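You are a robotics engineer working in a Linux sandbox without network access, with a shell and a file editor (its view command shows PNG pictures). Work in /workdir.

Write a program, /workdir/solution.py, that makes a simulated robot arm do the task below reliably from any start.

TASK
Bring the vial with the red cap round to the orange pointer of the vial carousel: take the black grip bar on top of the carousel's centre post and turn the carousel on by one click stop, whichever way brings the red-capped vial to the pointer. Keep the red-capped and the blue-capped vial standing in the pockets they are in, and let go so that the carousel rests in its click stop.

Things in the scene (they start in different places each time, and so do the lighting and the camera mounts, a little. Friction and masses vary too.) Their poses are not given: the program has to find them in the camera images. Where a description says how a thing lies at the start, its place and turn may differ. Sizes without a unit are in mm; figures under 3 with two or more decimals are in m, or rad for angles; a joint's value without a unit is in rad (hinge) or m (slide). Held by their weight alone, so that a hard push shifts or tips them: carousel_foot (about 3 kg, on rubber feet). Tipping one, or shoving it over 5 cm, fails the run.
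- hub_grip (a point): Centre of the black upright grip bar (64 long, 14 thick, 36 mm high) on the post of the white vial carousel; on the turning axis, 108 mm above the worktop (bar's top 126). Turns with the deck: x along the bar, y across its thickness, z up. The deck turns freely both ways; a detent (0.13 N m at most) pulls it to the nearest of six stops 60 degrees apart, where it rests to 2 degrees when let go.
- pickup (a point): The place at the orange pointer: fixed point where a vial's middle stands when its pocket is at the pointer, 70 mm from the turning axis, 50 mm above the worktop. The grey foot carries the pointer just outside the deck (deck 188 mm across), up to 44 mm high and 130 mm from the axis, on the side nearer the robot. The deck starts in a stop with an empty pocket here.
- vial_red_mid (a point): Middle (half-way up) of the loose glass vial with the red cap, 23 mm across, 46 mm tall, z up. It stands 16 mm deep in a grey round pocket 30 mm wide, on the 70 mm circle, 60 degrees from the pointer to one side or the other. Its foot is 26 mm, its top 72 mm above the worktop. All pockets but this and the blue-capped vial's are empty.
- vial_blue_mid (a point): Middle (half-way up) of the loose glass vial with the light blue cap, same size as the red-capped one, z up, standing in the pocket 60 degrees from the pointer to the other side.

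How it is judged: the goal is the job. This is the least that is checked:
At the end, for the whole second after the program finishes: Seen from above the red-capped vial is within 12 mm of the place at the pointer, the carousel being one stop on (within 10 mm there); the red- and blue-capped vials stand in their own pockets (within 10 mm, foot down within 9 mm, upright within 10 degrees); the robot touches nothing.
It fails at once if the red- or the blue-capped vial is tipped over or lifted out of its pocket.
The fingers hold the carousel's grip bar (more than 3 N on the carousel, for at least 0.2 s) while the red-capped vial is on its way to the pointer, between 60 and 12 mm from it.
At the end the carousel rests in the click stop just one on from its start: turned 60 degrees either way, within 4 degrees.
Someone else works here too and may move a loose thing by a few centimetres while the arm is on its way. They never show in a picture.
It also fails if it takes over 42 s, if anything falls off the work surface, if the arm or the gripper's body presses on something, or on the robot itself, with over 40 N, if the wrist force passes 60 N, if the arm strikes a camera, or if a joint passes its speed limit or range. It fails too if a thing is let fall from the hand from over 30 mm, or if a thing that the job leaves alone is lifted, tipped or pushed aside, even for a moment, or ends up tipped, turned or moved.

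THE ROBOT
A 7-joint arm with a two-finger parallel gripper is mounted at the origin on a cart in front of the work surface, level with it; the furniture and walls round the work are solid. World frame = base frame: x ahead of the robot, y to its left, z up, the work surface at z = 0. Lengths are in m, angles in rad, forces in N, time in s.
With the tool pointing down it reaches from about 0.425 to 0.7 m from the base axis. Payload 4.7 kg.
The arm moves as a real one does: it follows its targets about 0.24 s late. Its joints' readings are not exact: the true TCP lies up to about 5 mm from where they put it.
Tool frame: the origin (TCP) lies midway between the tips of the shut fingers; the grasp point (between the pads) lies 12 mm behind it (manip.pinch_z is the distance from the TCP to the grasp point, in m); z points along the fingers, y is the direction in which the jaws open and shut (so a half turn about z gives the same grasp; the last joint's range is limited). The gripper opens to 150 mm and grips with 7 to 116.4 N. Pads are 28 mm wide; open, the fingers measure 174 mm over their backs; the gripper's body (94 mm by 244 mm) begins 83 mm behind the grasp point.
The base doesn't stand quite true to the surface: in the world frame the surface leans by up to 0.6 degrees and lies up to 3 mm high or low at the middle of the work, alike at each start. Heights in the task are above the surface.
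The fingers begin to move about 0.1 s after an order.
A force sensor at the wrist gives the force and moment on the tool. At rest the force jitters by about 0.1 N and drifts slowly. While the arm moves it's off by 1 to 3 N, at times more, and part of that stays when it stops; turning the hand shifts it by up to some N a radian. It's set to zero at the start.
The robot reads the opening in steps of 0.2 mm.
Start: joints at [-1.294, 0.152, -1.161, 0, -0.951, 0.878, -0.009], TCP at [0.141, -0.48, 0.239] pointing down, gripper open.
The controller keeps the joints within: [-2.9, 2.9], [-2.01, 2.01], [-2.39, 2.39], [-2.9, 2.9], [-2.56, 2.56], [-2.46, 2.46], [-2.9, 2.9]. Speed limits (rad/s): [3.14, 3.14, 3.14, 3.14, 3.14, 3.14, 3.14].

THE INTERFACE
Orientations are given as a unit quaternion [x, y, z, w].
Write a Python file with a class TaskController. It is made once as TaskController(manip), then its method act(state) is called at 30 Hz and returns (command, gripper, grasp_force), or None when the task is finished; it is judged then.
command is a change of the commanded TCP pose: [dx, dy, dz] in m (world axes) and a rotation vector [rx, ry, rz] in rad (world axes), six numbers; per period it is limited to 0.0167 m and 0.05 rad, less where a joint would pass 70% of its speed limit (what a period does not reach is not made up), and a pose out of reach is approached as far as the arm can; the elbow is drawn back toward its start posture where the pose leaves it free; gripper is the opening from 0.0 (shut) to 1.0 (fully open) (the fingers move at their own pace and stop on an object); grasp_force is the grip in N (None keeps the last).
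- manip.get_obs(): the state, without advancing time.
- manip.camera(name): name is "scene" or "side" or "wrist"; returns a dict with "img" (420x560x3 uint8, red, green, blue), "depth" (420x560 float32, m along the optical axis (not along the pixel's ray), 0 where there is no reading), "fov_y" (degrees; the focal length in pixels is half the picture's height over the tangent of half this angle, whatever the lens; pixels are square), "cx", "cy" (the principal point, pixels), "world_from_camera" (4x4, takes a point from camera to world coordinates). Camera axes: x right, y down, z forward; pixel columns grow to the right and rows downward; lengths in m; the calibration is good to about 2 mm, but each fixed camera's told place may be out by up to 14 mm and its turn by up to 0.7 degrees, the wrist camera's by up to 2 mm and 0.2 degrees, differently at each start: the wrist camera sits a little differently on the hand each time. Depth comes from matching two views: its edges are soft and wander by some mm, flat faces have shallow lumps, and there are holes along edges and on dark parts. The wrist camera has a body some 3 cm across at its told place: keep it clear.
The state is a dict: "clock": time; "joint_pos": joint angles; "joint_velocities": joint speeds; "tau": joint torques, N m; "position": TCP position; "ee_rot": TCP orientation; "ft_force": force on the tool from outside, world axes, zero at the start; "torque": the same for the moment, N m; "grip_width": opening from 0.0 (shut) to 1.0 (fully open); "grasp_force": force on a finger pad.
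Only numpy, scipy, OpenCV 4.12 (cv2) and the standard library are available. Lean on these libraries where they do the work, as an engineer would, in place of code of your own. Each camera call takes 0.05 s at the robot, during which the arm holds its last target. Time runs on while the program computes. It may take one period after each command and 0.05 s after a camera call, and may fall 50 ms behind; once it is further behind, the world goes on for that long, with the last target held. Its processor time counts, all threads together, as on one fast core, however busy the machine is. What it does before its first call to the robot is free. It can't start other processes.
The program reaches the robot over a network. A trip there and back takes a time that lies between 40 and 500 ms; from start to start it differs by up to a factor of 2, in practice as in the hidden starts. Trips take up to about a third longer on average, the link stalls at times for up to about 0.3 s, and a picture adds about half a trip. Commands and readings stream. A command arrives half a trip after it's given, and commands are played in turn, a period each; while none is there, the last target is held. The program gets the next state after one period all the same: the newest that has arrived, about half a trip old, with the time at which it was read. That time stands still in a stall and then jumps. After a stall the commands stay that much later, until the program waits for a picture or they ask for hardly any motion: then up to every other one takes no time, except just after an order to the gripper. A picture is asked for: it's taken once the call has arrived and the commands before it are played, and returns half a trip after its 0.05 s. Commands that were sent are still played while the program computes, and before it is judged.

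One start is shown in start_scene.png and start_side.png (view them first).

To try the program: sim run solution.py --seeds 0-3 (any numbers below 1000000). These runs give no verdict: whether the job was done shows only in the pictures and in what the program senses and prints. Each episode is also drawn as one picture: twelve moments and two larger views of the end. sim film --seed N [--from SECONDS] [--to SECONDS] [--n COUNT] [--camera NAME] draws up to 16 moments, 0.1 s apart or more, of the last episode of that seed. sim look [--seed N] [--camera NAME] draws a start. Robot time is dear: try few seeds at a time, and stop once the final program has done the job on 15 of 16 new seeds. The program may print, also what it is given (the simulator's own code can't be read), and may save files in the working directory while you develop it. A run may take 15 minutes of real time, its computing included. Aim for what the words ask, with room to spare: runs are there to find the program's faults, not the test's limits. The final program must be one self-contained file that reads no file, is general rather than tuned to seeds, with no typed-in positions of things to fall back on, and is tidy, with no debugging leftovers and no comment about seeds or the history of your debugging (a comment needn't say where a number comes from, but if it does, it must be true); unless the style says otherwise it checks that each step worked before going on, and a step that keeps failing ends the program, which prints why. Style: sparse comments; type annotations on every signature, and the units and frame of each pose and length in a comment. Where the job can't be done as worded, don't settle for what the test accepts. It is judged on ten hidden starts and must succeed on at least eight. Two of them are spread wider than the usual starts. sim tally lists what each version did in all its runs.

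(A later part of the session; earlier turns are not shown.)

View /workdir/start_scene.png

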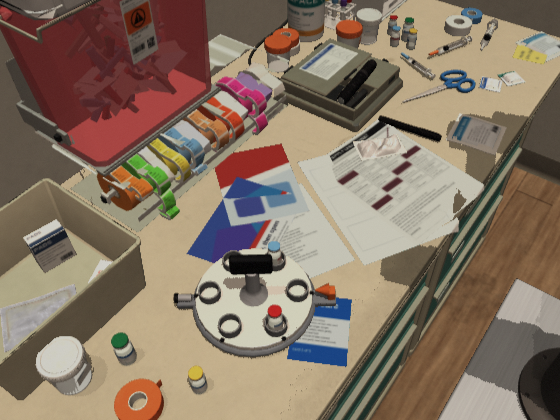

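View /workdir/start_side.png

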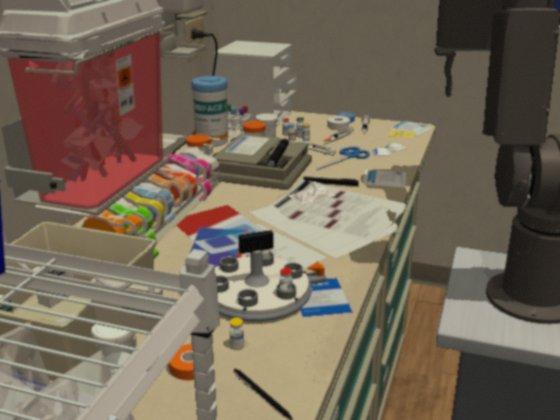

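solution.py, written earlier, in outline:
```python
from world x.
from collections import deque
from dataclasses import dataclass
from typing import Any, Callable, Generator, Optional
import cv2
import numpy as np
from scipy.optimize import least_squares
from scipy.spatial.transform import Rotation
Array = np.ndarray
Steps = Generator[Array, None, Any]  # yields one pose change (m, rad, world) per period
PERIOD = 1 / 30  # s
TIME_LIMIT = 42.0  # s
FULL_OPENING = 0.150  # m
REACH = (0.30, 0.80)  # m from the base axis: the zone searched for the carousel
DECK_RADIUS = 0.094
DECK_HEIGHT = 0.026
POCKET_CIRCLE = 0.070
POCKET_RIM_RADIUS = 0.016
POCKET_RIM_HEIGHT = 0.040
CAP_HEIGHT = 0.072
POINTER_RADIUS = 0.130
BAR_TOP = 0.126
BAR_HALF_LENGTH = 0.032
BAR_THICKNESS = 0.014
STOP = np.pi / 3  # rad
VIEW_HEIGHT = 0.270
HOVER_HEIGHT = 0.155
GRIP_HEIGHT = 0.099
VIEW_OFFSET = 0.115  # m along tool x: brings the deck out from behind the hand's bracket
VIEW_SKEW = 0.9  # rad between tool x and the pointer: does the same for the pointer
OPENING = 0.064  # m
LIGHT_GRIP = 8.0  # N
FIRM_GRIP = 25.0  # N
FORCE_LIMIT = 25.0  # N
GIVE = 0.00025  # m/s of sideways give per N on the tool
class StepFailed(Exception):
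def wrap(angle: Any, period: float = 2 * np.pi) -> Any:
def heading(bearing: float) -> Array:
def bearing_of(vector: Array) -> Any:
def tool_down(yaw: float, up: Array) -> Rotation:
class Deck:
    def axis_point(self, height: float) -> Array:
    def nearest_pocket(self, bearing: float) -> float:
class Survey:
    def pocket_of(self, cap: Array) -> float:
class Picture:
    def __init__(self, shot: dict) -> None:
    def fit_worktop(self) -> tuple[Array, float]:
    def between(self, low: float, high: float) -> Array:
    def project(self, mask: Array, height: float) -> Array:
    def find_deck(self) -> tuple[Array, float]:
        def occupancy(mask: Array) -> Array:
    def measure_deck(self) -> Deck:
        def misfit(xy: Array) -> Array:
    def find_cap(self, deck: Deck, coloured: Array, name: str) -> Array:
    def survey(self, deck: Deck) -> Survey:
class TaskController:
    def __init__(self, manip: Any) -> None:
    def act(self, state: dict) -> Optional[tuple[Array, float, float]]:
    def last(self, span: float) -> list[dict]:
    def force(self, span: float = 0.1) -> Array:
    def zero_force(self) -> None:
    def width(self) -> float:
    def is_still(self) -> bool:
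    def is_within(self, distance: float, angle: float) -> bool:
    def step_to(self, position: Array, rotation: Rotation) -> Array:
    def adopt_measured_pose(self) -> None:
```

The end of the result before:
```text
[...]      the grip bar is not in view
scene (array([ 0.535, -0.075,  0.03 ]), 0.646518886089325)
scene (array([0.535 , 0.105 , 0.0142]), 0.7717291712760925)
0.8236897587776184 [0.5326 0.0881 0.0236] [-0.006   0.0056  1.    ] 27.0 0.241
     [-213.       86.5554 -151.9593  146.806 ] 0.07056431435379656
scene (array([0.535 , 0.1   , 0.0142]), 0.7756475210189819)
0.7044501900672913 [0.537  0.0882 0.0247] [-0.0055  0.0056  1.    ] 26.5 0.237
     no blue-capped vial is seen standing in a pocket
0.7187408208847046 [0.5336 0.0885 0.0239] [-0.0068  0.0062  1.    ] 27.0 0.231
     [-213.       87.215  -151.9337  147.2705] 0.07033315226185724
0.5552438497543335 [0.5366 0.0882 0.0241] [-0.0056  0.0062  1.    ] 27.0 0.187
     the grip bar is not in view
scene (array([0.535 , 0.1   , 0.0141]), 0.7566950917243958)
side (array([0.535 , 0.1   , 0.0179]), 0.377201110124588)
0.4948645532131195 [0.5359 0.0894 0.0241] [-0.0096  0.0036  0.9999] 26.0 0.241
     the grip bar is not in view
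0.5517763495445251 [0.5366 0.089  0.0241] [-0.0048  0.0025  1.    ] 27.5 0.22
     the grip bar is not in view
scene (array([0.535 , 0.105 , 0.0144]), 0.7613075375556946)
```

```bash
cd /workdir; cat solution.py dev/wrap_tail.py > dev/logged.py; sim run dev/logged.py --seeds 4-5
cat > dev/show.py <<'E'
import sys,pickle,numpy as np
sys.path.insert(0,'/workdir')
from solution import *
np.set_printoptions(precision=1,suppress=True,linewidth=220,floatmode='fixed')
log,pics=pickle.load(open(sys.argv[1],'rb'));step=int(sys.argv[2]) if len(sys.argv)>2 else 4
last=None;p0=None
for i,(st,p,q,op,ph,f0) in enumerate(log):
    hot=any(k in ph for k in('take','turn','let_go'))
    if hot and p0 is None: p0=p
    if ph!=last or (hot and i%step==0):
        R=Rotation.from_quat(st['ee_rot']);o=p0 if p0 is not None else 0
        print(f"{st['clock']:6.2f} {ph:30s} cmd{(p-o)*1e3} pos{(st['position']-o)*1e3} yaw {np.degrees(bearing_of(R.as_matrix()[:,0])):6.1f} F{st['ft_force']-f0} Ftool{R.inv().apply(st['ft_force']-f0)} tz {st['torque'][2]:.3f} w {st['grip_width']*150:.1f} g {st['grasp_force']:.1f}")
    last=ph
np.set_printoptions(precision=4)
for p in pics:
    P=Picture(p)
    if p['name']=='wrist':
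        d=P.measure_deck();print(round(p['state']['clock'],1),d.centre,d.up,np.degrees(d.phase).round(1))
    else: print(P.find_deck())
E
```

```text
seed 4: ran (20.02 s, 0.05 s of it while the program computed)
  peaks (forces smoothed over 0.04 s; joint_speed as a share of its limit): {'wrist_N': 4.06, 'joint_speed': 0.22}
  printed:
    done: the red-capped vial's pocket is 0.5 degrees from the pointer
    /workdir/dev/r_1799224427413.pkl
seed 5: ran (23.53 s, 0.07 s of it while the program computed)
  peaks (forces smoothed over 0.04 s; joint_speed as a share of its limit): {'wrist_N': 15.95, 'joint_speed': 0.36}
  printed:
    done: the red-capped vial's pocket is 0.0 degrees from the pointer
    /workdir/dev/r_1799224434192.pkl
seed 4 drawn, picture: /workdir/pics/film_8_4.png
seed 5 drawn, picture: /workdir/pics/film_8_5.png
2 run
```

```bash
cd /workdir; python3 dev/show.py dev/r_1799224427413.pkl 6; python3 dev/show.py dev/r_1799224434192.pkl 4
```

View /workdir/pics/film_8_5.png

```text
  0.00 look/move                      cmd[ 144.3 -473.7  229.5] pos[ 144.1 -473.8  229.5] yaw  106.8 F[0.0 0.0 0.0] Ftool[0.0 0.0 0.0] tz 0.010 w 150.0 g 0.0
  3.27 look/settle/wait_for           cmd[375.6  38.3 270.0] pos[375.8  19.7 281.0] yaw -176.6 F[ 1.5 -0.4  2.4] Ftool[-1.5 -0.5 -2.4] tz -0.010 w 64.1 g 0.0
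  3.88 straddle_bar/move              cmd[372.6  32.1 278.9] pos[372.4  32.0 279.1] yaw -174.6 F[ 1.3 -0.5  2.6] Ftool[-1.4 -0.6 -2.6] tz -0.010 w 64.1 g 0.0
  5.68 straddle_bar/settle/wait_for   cmd[491.9  46.9 150.3] pos[472.1  44.3 161.4] yaw  150.7 F[ 1.6 -0.7  2.6] Ftool[-1.7  0.1 -2.7] tz -0.009 w 64.1 g 0.0
  6.42 straddle_bar/move              cmd[491.9  46.9 150.2] pos[492.3  46.5 150.2] yaw  146.0 F[ 0.1 -0.2  0.1] Ftool[-0.2 -0.1 -0.1] tz -0.018 w 64.1 g 0.0
  7.97 straddle_bar/settle/wait_for   cmd[496.4  45.1  95.2] pos[495.8  45.8 102.4] yaw  146.1 F[-0.2  0.6 -0.6] Ftool[0.5 0.4 0.6] tz -0.008 w 64.1 g 0.0
  8.61 straddle_bar/move              cmd[496.4  45.1  95.2] pos[496.5  45.7  95.3] yaw  146.0 F[0.1 0.3 0.1] Ftool[ 0.1  0.3 -0.1] tz -0.003 w 64.1 g 0.0
  9.07 take_bar/wait_for              cmd[0.0 0.0 0.0] pos[-0.3  0.5 -0.2] yaw  146.0 F[0.1 0.2 0.2] Ftool[ 0.0  0.2 -0.2] tz 0.002 w 64.1 g 0.0
  9.23 take_bar/wait_for              cmd[0.0 0.0 0.0] pos[-0.2  0.5 -0.4] yaw  146.0 F[0.3 0.0 0.3] Ftool[-0.2  0.2 -0.3] tz 0.000 w 64.1 g 0.0
  9.43 take_bar/wait_for              cmd[0.0 0.0 0.0] pos[-0.2  0.5 -0.5] yaw  146.0 F[-0.1  0.4 -0.0] Ftool[0.3 0.3 0.0] tz -0.000 w 33.1 g 0.0
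  9.50 take_bar                       cmd[0.0 0.0 0.0] pos[-0.1  0.5 -0.5] yaw  146.0 F[-0.0 -0.1  0.0] Ftool[-0.0 -0.1 -0.0] tz -0.007 w 29.3 g 0.0
  9.63 take_bar                       cmd[0.0 0.0 0.0] pos[-0.1  0.5 -0.5] yaw  146.0 F[-0.1  0.3  0.0] Ftool[ 0.2  0.2 -0.0] tz -0.000 w 28.0 g 0.0
  9.83 take_bar                       cmd[0.0 0.0 0.0] pos[-0.0  0.5 -0.5] yaw  146.0 F[-0.1 -0.0 -0.1] Ftool[ 0.0 -0.1  0.1] tz -0.009 w 26.4 g 0.0
 10.03 take_bar                       cmd[0.0 0.0 0.0] pos[ 0.1  0.5 -0.5] yaw  146.0 F[-0.1 -0.0 -0.1] Ftool[ 0.1 -0.1  0.1] tz -0.003 w 24.0 g 0.0
 10.23 take_bar                       cmd[0.0 0.0 0.0] pos[-0.3  0.5 -0.5] yaw  146.0 F[-0.0  0.2 -0.2] Ftool[0.2 0.2 0.2] tz 0.004 w 21.7 g 0.0
 10.43 take_bar                       cmd[0.0 0.0 0.0] pos[-0.4  0.5 -0.5] yaw  146.0 F[ 0.1  0.1 -0.1] Ftool[0.0 0.2 0.1] tz -0.009 w 19.3 g 0.0
 10.63 take_bar                       cmd[0.0 0.0 0.0] pos[-0.5  0.5 -0.5] yaw  146.0 F[-0.3 -0.1 -0.1] Ftool[ 0.2 -0.2  0.1] tz -0.001 w 16.9 g 0.0
 10.83 take_bar                       cmd[0.0 0.0 0.0] pos[-0.9 -0.2 -0.5] yaw  146.1 F[-0.1 -0.4 -0.1] Ftool[-0.2 -0.4  0.1] tz -0.011 w 14.4 g 0.0
 11.00 take_bar/wait_for              cmd[0.0 0.0 0.0] pos[-1.0 -0.3 -0.5] yaw  146.1 F[-0.3  0.0 -0.9] Ftool[ 0.3 -0.2  0.9] tz 0.011 w 14.0 g 8.0
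 11.03 take_bar/wait_for              cmd[0.0 0.0 0.0] pos[-1.0 -0.3 -0.5] yaw  146.1 F[-0.6  0.4 -0.4] Ftool[ 0.7 -0.0  0.4] tz 0.003 w 14.0 g 8.0
 11.10 turn                           cmd[0.0 0.0 0.0] pos[-1.0 -0.3 -0.5] yaw  146.1 F[-0.8  0.4 -0.6] Ftool[ 0.8 -0.1  0.6] tz 0.007 w 13.8 g 25.0
 11.23 turn                           cmd[0.0 0.0 0.0] pos[-1.0 -0.3 -0.5] yaw  146.1 F[-0.6  0.2 -0.6] Ftool[ 0.6 -0.1  0.6] tz 0.014 w 13.8 g 25.0
 11.43 turn                           cmd[0.0 0.0 0.0] pos[-1.0 -0.3 -0.5] yaw  146.1 F[-0.7 -0.2 -0.7] Ftool[ 0.5 -0.5  0.7] tz -0.006 w 13.8 g 25.0
 11.63 turn                           cmd[0.0 0.0 0.0] pos[-1.0 -0.3 -0.5] yaw  146.7 F[-0.7 -0.3 -1.1] Ftool[ 0.4 -0.6  1.1] tz -0.075 w 13.8 g 25.0
 11.83 turn                           cmd[0.0 0.0 0.0] pos[-1.0 -0.3 -0.5] yaw  148.6 F[-0.8 -0.3 -0.8] Ftool[ 0.5 -0.6  0.8] tz -0.134 w 13.8 g 25.0
 12.03 turn                           cmd[0.0 0.0 0.0] pos[-0.9 -0.2 -0.5] yaw  151.3 F[-0.3 -0.6 -0.8] Ftool[ 0.0 -0.6  0.8] tz -0.193 w 13.8 g 25.0
 12.23 turn                           cmd[0.0 0.0 0.0] pos[-0.9 -0.2 -0.5] yaw  154.7 F[-0.5  0.3 -1.2] Ftool[0.6 0.1 1.2] tz -0.233 w 13.8 g 25.0
 12.43 turn                           cmd[0.0 0.0 0.0] pos[-0.9 -0.1 -0.5] yaw  158.7 F[-0.7 -0.1 -0.9] Ftool[ 0.6 -0.3  0.9] tz -0.282 w 13.8 g 25.0
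 12.63 turn                           cmd[0.0 0.0 0.0] pos[-0.8  0.0 -0.5] yaw  163.1 F[-0.0  0.7 -0.8] Ftool[0.2 0.7 0.8] tz -0.307 w 13.8 g 25.0
 12.83 turn                           cmd[0.0 0.0 0.0] pos[-0.8  0.1 -0.5] yaw  167.9 F[ 0.4  0.9 -1.3] Ftool[-0.2  1.0  1.3] tz -0.292 w 13.8 g 25.0
 13.03 turn                           cmd[0.0 0.0 0.0] pos[-0.8  0.2 -0.5] yaw  173.0 F[ 0.1  1.3 -0.8] Ftool[0.1 1.3 0.8] tz -0.249 w 13.8 g 25.0
 13.22 turn                           cmd[0.0 0.0 0.0] pos[-0.8  0.3 -0.5] yaw  177.9 F[-0.3  1.0 -1.7] Ftool[0.3 1.0 1.7] tz -0.188 w 13.8 g 25.0
 13.43 turn                           cmd[0.0 0.0 0.0] pos[-0.8  0.4 -0.5] yaw -176.8 F[ 0.0  1.7 -1.2] Ftool[-0.1  1.7  1.2] tz -0.123 w 13.8 g 25.0
 13.63 turn                           cmd[0.0 0.0 0.0] pos[-0.8  0.5 -0.5] yaw -171.9 F[-0.5  1.3 -1.3] Ftool[0.3 1.4 1.3] tz -0.093 w 13.8 g 25.0
 13.83 turn                           cmd[0.0 0.0 0.0] pos[-0.8  0.6 -0.5] yaw -167.3 F[ 0.0  0.8 -1.1] Ftool[-0.2  0.8  1.1] tz -0.071 w 13.8 g 25.0
 14.03 turn                           cmd[0.0 0.0 0.0] pos[-0.8  0.7 -0.5] yaw -163.2 F[-0.4  1.0 -1.0] Ftool[0.1 1.1 1.0] tz -0.064 w 13.8 g 25.0
 14.23 turn                           cmd[0.0 0.0 0.0] pos[-0.8  0.8 -0.5] yaw -159.8 F[-0.3  0.8 -1.0] Ftool[-0.0  0.9  1.0] tz -0.069 w 13.8 g 25.0
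 14.43 turn                           cmd[0.0 0.0 0.0] pos[-0.9  0.9 -0.5] yaw -157.0 F[-0.1  0.5 -1.0] Ftool[-0.1  0.5  1.0] tz -0.079 w 13.8 g 25.0
 14.60 turn/relax                     cmd[0.0 0.0 0.0] pos[-0.9  0.9 -0.5] yaw -155.4 F[-0.5  0.6 -1.2] Ftool[0.2 0.7 1.2] tz -0.064 w 13.8 g 25.0
 14.63 turn/relax                     cmd[0.0 0.0 0.0] pos[-0.9  0.9 -0.5] yaw -155.1 F[-0.3  1.0 -0.8] Ftool[-0.2  1.0  0.8] tz -0.052 w 13.8 g 25.0
 14.83 turn/relax                     cmd[0.0 0.0 0.0] pos[-0.9  0.9 -0.5] yaw -154.2 F[-0.3  0.6 -3.1] Ftool[0.0 0.7 3.1] tz -0.032 w 13.8 g 25.0
 15.03 turn/relax                     cmd[0.0 0.0 0.0] pos[-0.9  0.9 -0.5] yaw -153.9 F[-0.5  1.0 -3.7] Ftool[0.1 1.1 3.7] tz -0.032 w 13.8 g 25.0
 15.10 let_go/wait_for                cmd[0.0 0.0 0.0] pos[-0.9  0.9 -0.5] yaw -153.9 F[-0.7  0.7 -3.7] Ftool[0.4 0.9 3.7] tz -0.036 w 13.8 g 25.0
 15.23 let_go/wait_for                cmd[0.0 0.0 0.0] pos[-0.9  0.9 -0.5] yaw -153.9 F[-0.8  0.7 -3.6] Ftool[0.4 1.0 3.6] tz -0.017 w 14.0 g 8.0
 15.43 let_go/wait_for                cmd[0.0 0.0 0.0] pos[2.5 0.6 0.7] yaw -153.9 F[ 0.7  0.1 -0.1] Ftool[-0.7 -0.2  0.1] tz -0.002 w 39.5 g 0.0
 15.50 let_go/move                    cmd[ 0.0 -0.0  0.2] pos[2.4 0.5 0.8] yaw -153.9 F[0.2 0.2 0.2] Ftool[-0.3  0.1 -0.2] tz -0.014 w 54.1 g 0.0
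 15.63 let_go/move                    cmd[ 0.0 -0.0  5.5] pos[2.4 0.4 0.8] yaw -153.9 F[0.3 0.1 0.1] Ftool[-0.3 -0.1 -0.1] tz -0.015 w 63.4 g 0.0
 15.83 let_go/move                    cmd[ 0.0 -0.0 22.5] pos[2.6 0.4 1.6] yaw -153.9 F[ 0.1  0.3 -0.6] Ftool[-0.2  0.2  0.6] tz 0.003 w 64.1 g 0.0
 15.98 let_go/move                    cmd[ 0.0 -0.0 43.7] pos[2.1 0.3 8.1] yaw -153.9 F[ 0.1 -0.4 -1.0] Ftool[ 0.0 -0.4  1.0] tz -0.007 w 64.1 g 0.0
 16.23 let_go/move                    cmd[ 0.0 -0.0 61.9] pos[ 1.3  0.3 27.6] yaw -154.0 F[-0.1  0.2 -0.1] Ftool[0.1 0.2 0.1] tz -0.015 w 64.1 g 0.0
 16.43 let_go/move                    cmd[ 0.0 -0.0 69.7] pos[ 0.5  0.2 43.1] yaw -154.0 F[ 0.5  0.1 -0.2] Ftool[-0.5 -0.1  0.2] tz -0.008 w 64.1 g 0.0
 16.47 look/move                      cmd[-0.3 -0.1 70.0] pos[ 0.6  0.2 46.9] yaw -154.0 F[-0.3 -0.1  0.1] Ftool[ 0.3  0.0 -0.1] tz -0.021 w 64.1 g 0.0
 17.52 look/settle/wait_for           cmd[-114.1  -33.4  174.7] pos[-74.7 -25.5 148.6] yaw -159.8 F[-0.3  1.2  0.2] Ftool[-0.1  1.2 -0.3] tz -0.002 w 64.1 g 0.0
 18.37                                cmd[-114.0  -33.0  174.5] pos[-114.0  -33.0  174.5] yaw -162.4 F[ 0.6 -0.2 -0.3] Ftool[-0.5 -0.4  0.3] tz -0.013 w 64.1 g 0.0
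(array([0.4900, 0.0500, 0.0339]), 0.7919385433197021)
3.9 [0.4924 0.0465 0.0213] [-0.0037  0.0030  1.0000] 26.0
6.4 [0.4968 0.0449 0.0222] [-0.0051  0.0028  1.0000] 27.0
8.6 [0.4972 0.0450 0.0223] [-0.0054  0.0031  1.0000] 26.0
18.4 [0.4924 0.0464 0.0214] [-0.0042  0.0032  1.0000] 26.5
(array([0.4900, 0.0500, 0.0338]), 0.6997066736221313)
  0.00 look/move                      cmd[ 144.3 -473.7  229.5] pos[ 144.1 -473.8  229.5] yaw  106.8 F[0.0 0.0 0.0] Ftool[0.0 0.0 0.0] tz 0.003 w 150.0 g 0.0
  3.32 look/settle/wait_for           cmd[440.0   7.9 270.0] pos[439.6 -13.6 282.0] yaw  178.6 F[-0.5 -1.5  4.3] Ftool[ 0.3 -1.6 -4.3] tz -0.024 w 64.1 g 0.0
  3.98 straddle_bar/move              cmd[437.0   1.6 278.9] pos[436.8   1.6 279.1] yaw -179.4 F[ 0.2 -1.4  2.8] Ftool[-0.2 -1.4 -2.7] tz -0.042 w 64.1 g 0.0
  5.53 straddle_bar/settle/wait_for   cmd[541.9   7.8 153.4] pos[523.3   6.8 166.0] yaw  165.1 F[ 0.6 -0.9  1.3] Ftool[-0.8 -0.7 -1.3] tz -0.022 w 64.1 g 0.0
  6.42 straddle_bar/move              cmd[541.9   7.8 153.3] pos[542.1   7.7 153.4] yaw  162.5 F[ 0.2  0.0 -0.1] Ftool[-0.2  0.1  0.1] tz -0.017 w 64.1 g 0.0
  7.98 straddle_bar/settle/wait_for   cmd[545.6   6.7  97.7] pos[545.2   8.2 105.0] yaw  162.6 F[ 0.1  0.1 -0.2] Ftool[-0.0  0.1  0.2] tz -0.014 w 64.1 g 0.0
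  8.55 straddle_bar/move              cmd[545.6   6.7  97.7] pos[545.7   7.1  97.9] yaw  162.5 F[0.2 0.1 0.1] Ftool[-0.1  0.2 -0.1] tz -0.010 w 64.1 g 0.0
  9.01 take_bar/wait_for              cmd[0.0 0.0 0.0] pos[-0.0  0.3 -0.1] yaw  162.5 F[0.1 0.1 0.1] Ftool[-0.1  0.1 -0.1] tz -0.020 w 64.1 g 0.0
  9.07 take_bar/wait_for              cmd[0.0 0.0 0.0] pos[-0.0  0.3 -0.1] yaw  162.5 F[ 0.1 -0.0  0.2] Ftool[-0.1  0.0 -0.2] tz -0.012 w 64.1 g 0.0
  9.21 take_bar/wait_for              cmd[0.0 0.0 0.0] pos[ 0.0  0.3 -0.1] yaw  162.5 F[0.2 0.2 0.4] Ftool[-0.2  0.2 -0.4] tz -0.009 w 62.4 g 0.0
  9.34 take_bar/wait_for              cmd[0.0 0.0 0.0] pos[ 0.0  0.3 -0.2] yaw  162.5 F[0.1 0.0 0.2] Ftool[-0.1  0.1 -0.2] tz -0.021 w 38.4 g 0.0
  9.44 take_bar                       cmd[0.0 0.0 0.0] pos[ 0.0  0.3 -0.2] yaw  162.5 F[-0.1 -0.0  0.1] Ftool[ 0.1 -0.0 -0.1] tz -0.003 w 29.3 g 0.0
  9.47 take_bar                       cmd[0.0 0.0 0.0] pos[ 0.0  0.3 -0.2] yaw  162.5 F[-0.2 -0.1 -0.0] Ftool[ 0.1 -0.2  0.0] tz -0.020 w 28.6 g 0.0
  9.61 take_bar                       cmd[0.0 0.0 0.0] pos[ 0.1  0.3 -0.2] yaw  162.5 F[-0.1  0.1  0.2] Ftool[ 0.1  0.1 -0.2] tz -0.012 w 28.0 g 0.0
  9.74 take_bar                       cmd[0.0 0.0 0.0] pos[ 0.1  0.3 -0.2] yaw  162.5 F[ 0.0 -0.2  0.0] Ftool[-0.1 -0.2  0.0] tz -0.017 w 26.8 g 0.0
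  9.88 take_bar                       cmd[0.0 0.0 0.0] pos[ 0.1  0.3 -0.2] yaw  162.5 F[-0.1  0.0 -0.0] Ftool[0.1 0.0 0.0] tz -0.016 w 25.3 g 0.0
 10.01 take_bar                       cmd[0.0 0.0 0.0] pos[ 0.1  0.3 -0.2] yaw  162.5 F[ 0.0 -0.2 -0.2] Ftool[-0.1 -0.2  0.2] tz -0.006 w 23.7 g 0.0
 10.14 take_bar                       cmd[0.0 0.0 0.0] pos[ 0.1  0.3 -0.2] yaw  162.5 F[ 0.1 -0.1 -0.2] Ftool[-0.1 -0.1  0.2] tz -0.001 w 22.0 g 0.0
 10.28 take_bar                       cmd[0.0 0.0 0.0] pos[ 0.1  0.3 -0.2] yaw  162.5 F[-0.1  0.0 -0.3] Ftool[ 0.1 -0.0  0.3] tz -0.006 w 20.4 g 0.0
 10.40 take_bar                       cmd[0.0 0.0 0.0] pos[ 0.2  0.3 -0.2] yaw  162.5 F[-0.1 -0.1 -0.2] Ftool[ 0.0 -0.1  0.2] tz -0.019 w 18.9 g 0.0
 10.53 take_bar                       cmd[0.0 0.0 0.0] pos[ 0.2  0.3 -0.2] yaw  162.5 F[ 0.1 -0.0 -0.2] Ftool[-0.1  0.0  0.2] tz -0.008 w 17.3 g 0.0
 10.68 take_bar                       cmd[0.0 0.0 0.0] pos[ 0.2  0.3 -0.2] yaw  162.5 F[-0.1 -0.2 -0.1] Ftool[ 0.0 -0.2  0.1] tz -0.011 w 15.7 g 0.0
 10.81 take_bar                       cmd[0.0 0.0 0.0] pos[ 0.1 -0.5 -0.2] yaw  162.5 F[ 0.3 -0.6 -0.5] Ftool[-0.5 -0.5  0.5] tz -0.002 w 14.0 g 0.9
 10.94 take_bar/wait_for              cmd[0.0 0.0 0.0] pos[ 0.1 -0.4 -0.2] yaw  162.6 F[-0.1 -0.3 -0.5] Ftool[-0.0 -0.3  0.5] tz -0.001 w 14.0 g 8.0
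 11.04 turn                           cmd[0.0 0.0 0.0] pos[ 0.1 -0.4 -0.2] yaw  162.6 F[-0.1  0.2  0.1] Ftool[ 0.1  0.2 -0.1] tz -0.008 w 13.8 g 25.0
 11.07 turn                           cmd[0.0 0.0 0.0] pos[ 0.1 -0.4 -0.2] yaw  162.6 F[-0.1  0.2 -0.2] Ftool[0.1 0.2 0.2] tz -0.018 w 13.8 g 25.0
 11.21 turn                           cmd[0.0 0.0 0.0] pos[ 0.1 -0.4 -0.2] yaw  162.6 F[ 0.0  0.1 -0.3] Ftool[-0.0  0.1  0.3] tz -0.003 w 13.8 g 25.0
 11.34 turn                           cmd[0.0 0.0 0.0] pos[ 0.1 -0.4 -0.2] yaw  162.5 F[ 0.0 -0.6 -0.3] Ftool[-0.2 -0.5  0.3] tz 0.027 w 13.8 g 25.0
 11.47 turn                           cmd[0.0 0.0 0.0] pos[ 0.1 -0.4 -0.2] yaw  162.1 F[-0.5 -0.2 -0.2] Ftool[ 0.5 -0.3  0.2] tz 0.047 w 13.8 g 25.0
 11.61 turn                           cmd[0.0 0.0 0.0] pos[ 0.1 -0.5 -0.2] yaw  161.3 F[ 0.2 -0.1 -0.1] Ftool[-0.3 -0.0  0.1] tz 0.075 w 13.8 g 25.0
 11.74 turn                           cmd[0.0 0.0 0.0] pos[ 0.0 -0.5 -0.2] yaw  160.1 F[-0.2 -0.7 -0.7] Ftool[-0.1 -0.8  0.7] tz 0.104 w 13.8 g 25.0
 11.88 turn                           cmd[0.0 0.0 0.0] pos[ 0.0 -0.6 -0.2] yaw  158.5 F[-0.2 -1.4  0.1] Ftool[-0.3 -1.4 -0.1] tz 0.144 w 13.8 g 25.0
 12.01 turn                           cmd[0.0 0.0 0.0] pos[-0.0 -0.7 -0.2] yaw  156.6 F[-0.2 -0.6 -0.2] Ftool[-0.0 -0.6  0.2] tz 0.187 w 13.8 g 25.0
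 12.14 turn                           cmd[0.0 0.0 0.0] pos[-0.1 -0.8 -0.2] yaw  154.3 F[-0.4 -0.5  0.4] Ftool[ 0.2 -0.6 -0.4] tz 0.240 w 13.8 g 25.0
 12.28 turn                           cmd[0.0 0.0 0.0] pos[-0.1 -0.9 -0.2] yaw  151.8 F[-0.0 -0.6 -0.0] Ftool[-0.3 -0.5  0.0] tz 0.253 w 13.8 g 25.0
 12.41 turn                           cmd[0.0 0.0 0.0] pos[-0.2 -1.0 -0.2] yaw  149.0 F[-0.1 -0.9  0.3] Ftool[-0.4 -0.9 -0.3] tz 0.278 w 13.8 g 25.0
 12.54 turn                           cmd[0.0 0.0 0.0] pos[-0.3 -1.2 -0.2] yaw  146.0 F[-0.2 -1.2 -0.6] Ftool[-0.5 -1.0  0.6] tz 0.295 w 13.8 g 25.0
 12.68 turn                           cmd[0.0 0.0 0.0] pos[-0.4 -1.3 -0.2] yaw  142.9 F[-0.3 -0.9 -0.3] Ftool[-0.3 -0.9  0.3] tz 0.291 w 13.8 g 25.0
 12.81 turn                           cmd[0.0 0.0 0.0] pos[-0.5 -1.4 -0.2] yaw  139.6 F[-0.4 -0.6 -0.1] Ftool[-0.1 -0.7  0.1] tz 0.283 w 13.8 g 25.0
 12.94 turn                           cmd[0.0 0.0 0.0] pos[-0.6 -1.6 -0.2] yaw  136.2 F[-0.5 -1.0 -0.4] Ftool[-0.3 -1.0  0.4] tz 0.248 w 13.8 g 25.0
 13.07 turn                           cmd[0.0 0.0 0.0] pos[-0.7 -1.7 -0.2] yaw  132.8 F[-0.6 -0.6 -0.0] Ftool[-0.0 -0.8  0.0] tz 0.212 w 13.8 g 25.0
 13.21 turn                           cmd[0.0 0.0 0.0] pos[-0.9 -1.8 -0.2] yaw  129.3 F[-0.9 -0.2 -1.1] Ftool[ 0.4 -0.8  1.1] tz 0.174 w 13.8 g 25.0
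 13.34 turn                           cmd[0.0 0.0 0.0] pos[-1.0 -1.9 -0.2] yaw  125.9 F[-0.6  0.1 -0.3] Ftool[ 0.4 -0.5  0.2] tz 0.133 w 13.8 g 25.0
 13.47 turn                           cmd[0.0 0.0 0.0] pos[-1.2 -2.0 -0.2] yaw  122.8 F[-0.9 -0.4  0.2] Ftool[ 0.2 -1.0 -0.2] tz 0.098 w 13.8 g 25.0
 13.61 turn                           cmd[0.0 0.0 0.0] pos[-1.3 -2.1 -0.2] yaw  119.4 F[-0.9  0.3 -0.1] Ftool[ 0.7 -0.7  0.1] tz 0.083 w 13.8 g 25.0
 13.74 turn                           cmd[0.0 0.0 0.0] pos[-1.5 -2.2 -0.2] yaw  116.4 F[-0.4 -1.3 -0.2] Ftool[-1.0 -1.0  0.2] tz 0.068 w 13.8 g 25.0
 13.88 turn                           cmd[0.0 0.0 0.0] pos[-1.6 -2.2 -0.2] yaw  113.6 F[-1.1 -1.6 -0.3] Ftool[-1.0 -1.7  0.3] tz 0.066 w 13.8 g 25.1
 14.00 turn                           cmd[0.0 0.0 0.0] pos[-1.7 -2.3 -0.2] yaw  111.1 F[-0.8 -1.3  0.2] Ftool[-1.0 -1.2 -0.2] tz 0.061 w 13.8 g 25.1
 14.14 turn                           cmd[0.0 0.0 0.0] pos[-1.9 -2.3 -0.2] yaw  108.6 F[-1.8 -1.4 -0.1] Ftool[-0.8 -2.1  0.1] tz 0.074 w 13.8 g 25.1
 14.28 turn                           cmd[-0.0 -0.0  0.0] pos[-2.0 -2.3 -0.2] yaw  106.7 F[-0.6 -2.7 -1.2] Ftool[-2.4 -1.4  1.2] tz 0.084 w 14.0 g 25.1
 14.41 turn                           cmd[-0.0 -0.0  0.0] pos[-2.0 -2.4 -0.2] yaw  105.2 F[-1.6 -2.9 -0.3] Ftool[-2.4 -2.3  0.3] tz 0.064 w 14.0 g 25.1
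 14.53 turn/relax                     cmd[-0.0 -0.1  0.0] pos[-2.0 -2.4 -0.2] yaw  104.1 F[-4.2 -3.1  1.3] Ftool[-2.0 -4.8 -1.3] tz 0.070 w 14.0 g 25.1
 14.68 turn/relax                     cmd[-0.1 -0.1  0.0] pos[-2.1 -2.4 -0.2] yaw  103.2 F[-4.2 -3.3  1.3] Ftool[-2.3 -4.9 -1.3] tz 0.054 w 14.0 g 25.1
 14.81 turn/relax                     cmd[-0.2 -0.2  0.0] pos[-2.1 -2.4 -0.2] yaw  102.8 F[-4.5 -3.5  1.3] Ftool[-2.4 -5.2 -1.3] tz 0.054 w 14.0 g 25.1
 14.94 turn/relax                     cmd[-0.3 -0.3  0.0] pos[-2.1 -2.4 -0.2] yaw  102.6 F[-4.6 -3.2  1.3] Ftool[-2.1 -5.2 -1.2] tz 0.027 w 14.0 g 25.1
 15.07 turn/relax                     cmd[-0.4 -0.3  0.0] pos[-2.1 -2.4 -0.2] yaw  102.5 F[-4.5 -3.3  1.6] Ftool[-2.3 -5.2 -1.6] tz 0.026 w 14.0 g 25.1
 15.21 turn/relax                     cmd[-0.5 -0.4  0.0] pos[-2.1 -2.4 -0.2] yaw  102.5 F[-4.5 -3.3  1.4] Ftool[-2.3 -5.1 -1.3] tz 0.031 w 14.0 g 25.1
 15.26 turn/relax                     cmd[-0.6 -0.5  0.0] pos[-2.1 -2.4 -0.2] yaw  102.5 F[-4.6 -3.4  1.5] Ftool[-2.3 -5.2 -1.4] tz 0.035 w 14.0 g 25.1
 15.47 turn/relax                     cmd[-0.7 -0.6  0.0] pos[-2.1 -2.4 -0.2] yaw  102.5 F[-4.5 -3.4  1.6] Ftool[-2.3 -5.1 -1.6] tz 0.033 w 14.0 g 25.1
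 15.61 turn/relax                     cmd[-0.8 -0.6  0.0] pos[-2.1 -2.4 -0.2] yaw  102.5 F[-4.5 -3.4  1.6] Ftool[-2.3 -5.2 -1.6] tz 0.034 w 14.0 g 25.1
 15.74 turn/relax                     cmd[-0.9 -0.7  0.0] pos[-2.1 -2.4 -0.2] yaw  102.5 F[-4.1 -3.1  3.6] Ftool[-2.2 -4.7 -3.5] tz 0.026 w 14.0 g 25.1
 15.87 turn/relax                     cmd[-1.0 -0.8  0.0] pos[-2.1 -2.4 -0.2] yaw  102.5 F[-4.6 -3.2  5.0] Ftool[-2.2 -5.2 -5.0] tz 0.008 w 14.0 g 25.1
 16.01 turn/relax                     cmd[-1.1 -0.8  0.0] pos[-2.1 -2.4 -0.2] yaw  102.5 F[-4.5 -3.1  5.5] Ftool[-2.2 -5.1 -5.5] tz 0.017 w 14.0 g 25.1
 16.14 turn/relax                     cmd[-1.2 -0.9  0.0] pos[-2.1 -2.4 -0.2] yaw  102.5 F[-4.8 -3.0  6.5] Ftool[-2.0 -5.3 -6.4] tz 0.008 w 14.0 g 25.1
 16.27 turn/relax                     cmd[-1.3 -1.0  0.0] pos[-2.1 -2.4 -0.2] yaw  102.5 F[-4.7 -3.3  7.0] Ftool[-2.3 -5.3 -7.0] tz 0.015 w 14.0 g 25.1
 16.41 turn/relax                     cmd[-1.4 -1.0  0.0] pos[-2.1 -2.4 -0.3] yaw  102.5 F[-4.9 -3.2  7.9] Ftool[-2.1 -5.5 -7.8] tz 0.017 w 14.0 g 25.1
 16.54 turn/relax                     cmd[-1.5 -1.1  0.0] pos[-2.1 -2.4 -0.3] yaw  102.5 F[-4.8 -3.1  8.6] Ftool[-2.1 -5.3 -8.6] tz 0.013 w 14.0 g 25.1
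 16.68 turn/relax                     cmd[-1.6 -1.2  0.0] pos[-2.1 -2.4 -0.3] yaw  102.5 F[-5.0 -3.1  9.2] Ftool[-2.0 -5.5 -9.2] tz 0.013 w 14.0 g 25.1
 16.81 turn/relax                     cmd[-1.7 -1.2  0.0] pos[-2.1 -2.4 -0.3] yaw  102.5 F[-4.8 -3.4 10.2] Ftool[ -2.4  -5.5 -10.2] tz 0.011 w 13.8 g 25.1
 16.94 turn/relax                     cmd[-1.8 -1.3  0.0] pos[-2.1 -2.4 -0.3] yaw  102.5 F[-5.1 -2.9 10.7] Ftool[ -1.8  -5.6 -10.7] tz 0.006 w 13.8 g 25.1
 17.04 let_go/wait_for                cmd[-1.8 -1.3  0.0] pos[-2.1 -2.4 -0.3] yaw  102.5 F[-5.0 -3.1 11.5] Ftool[ -2.1  -5.6 -11.5] tz 0.014 w 13.8 g 25.1
 17.07 let_go/wait_for                cmd[-1.8 -1.3  0.0] pos[-2.1 -2.4 -0.3] yaw  102.5 F[-4.7 -3.0 11.6] Ftool[ -2.0  -5.3 -11.6] tz -0.004 w 13.8 g 25.1
 17.21 let_go/wait_for                cmd[-1.8 -1.3  0.0] pos[-2.2 -2.5 -0.3] yaw  102.5 F[-4.3 -1.7 12.4] Ftool[ -0.8  -4.6 -12.4] tz -0.005 w 14.0 g 8.0
 17.34 let_go/wait_for                cmd[-1.8 -1.3  0.0] pos[ 1.2  2.1 -2.2] yaw  102.6 F[0.6 1.8 0.4] Ftool[ 1.6  0.9 -0.4] tz 0.011 w 30.9 g 0.0
 17.48 let_go/move                    cmd[-1.8 -1.3  0.2] pos[ 1.4  4.5 -1.8] yaw  102.9 F[ 0.2  0.7 -0.6] Ftool[0.6 0.3 0.6] tz 0.002 w 58.1 g 0.0
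 17.61 let_go/move                    cmd[-1.8 -1.3  5.3] pos[ 0.9  4.8 -0.9] yaw  103.0 F[ 0.0  0.1 -0.4] Ftool[0.1 0.0 0.4] tz 0.023 w 63.7 g 0.0
 17.74 let_go/move                    cmd[-1.8 -1.3 15.4] pos[-0.2  3.1 -0.1] yaw  102.9 F[ 0.8  0.2 -1.2] Ftool[0.0 0.8 1.2] tz 0.002 w 63.9 g 0.0
 17.88 let_go/move                    cmd[-1.8 -1.3 28.4] pos[-3.2  0.9  1.1] yaw  102.7 F[ 0.9 -0.6 -0.8] Ftool[-0.8  0.7  0.8] tz 0.013 w 64.1 g 0.0
 18.00 let_go/move                    cmd[-1.8 -1.3 42.3] pos[-7.0 -0.3  7.0] yaw  102.5 F[ 0.2  0.1 -1.2] Ftool[0.1 0.2 1.2] tz 0.019 w 64.1 g 0.0
 18.14 let_go/move                    cmd[-1.8 -1.3 54.8] pos[-4.1 -0.6 20.9] yaw  102.5 F[0.6 0.0 0.3] Ftool[-0.1  0.6 -0.3] tz 0.010 w 64.1 g 0.0
 18.27 let_go/move                    cmd[-1.8 -1.3 63.8] pos[-2.6 -0.6 33.7] yaw  102.5 F[-0.2  0.6 -0.7] Ftool[ 0.6 -0.0  0.7] tz -0.000 w 64.1 g 0.0
 18.41 let_go/move                    cmd[-1.8 -1.3 67.3] pos[-1.9 -0.6 47.3] yaw  102.5 F[0.3 0.2 0.5] Ftool[ 0.1  0.4 -0.5] tz -0.001 w 64.1 g 0.0
 18.44 look/move                      cmd[-1.9 -1.4 67.3] pos[-1.8 -0.6 50.1] yaw  102.5 F[ 0.9 -0.1 -0.1] Ftool[-0.3  0.9  0.1] tz 0.013 w 64.1 g 0.0
 21.18 look/settle/wait_for           cmd[-98.5 -63.9 172.3] pos[-94.7 -62.9 168.6] yaw -150.6 F[ 0.6 -1.1  1.1] Ftool[-0.0 -1.3 -1.1] tz -0.033 w 64.1 g 0.0
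 21.88                                cmd[-98.4 -63.7 172.2] pos[-98.4 -63.7 172.2] yaw -145.9 F[ 0.2 -0.6 -0.4] Ftool[ 0.2 -0.6  0.4] tz -0.041 w 64.1 g 0.0
(array([0.5550, 0.0100, 0.0279]), 0.6948017477989197)
4.0 [0.5425 0.0074 0.0244] [-0.0052  0.0032  1.0000] 42.5
6.4 [0.5459 0.0065 0.0247] [-0.0044  0.0033  1.0000] 42.5
8.6 [0.5460 0.0066 0.0247] [-0.0045  0.0039  1.0000] 42.5
21.9 [0.5425 0.0072 0.0245] [-0.0059  0.0031  1.0000] 42.5
(array([0.5550, 0.0100, 0.0280]), 0.7318049073219299)
```

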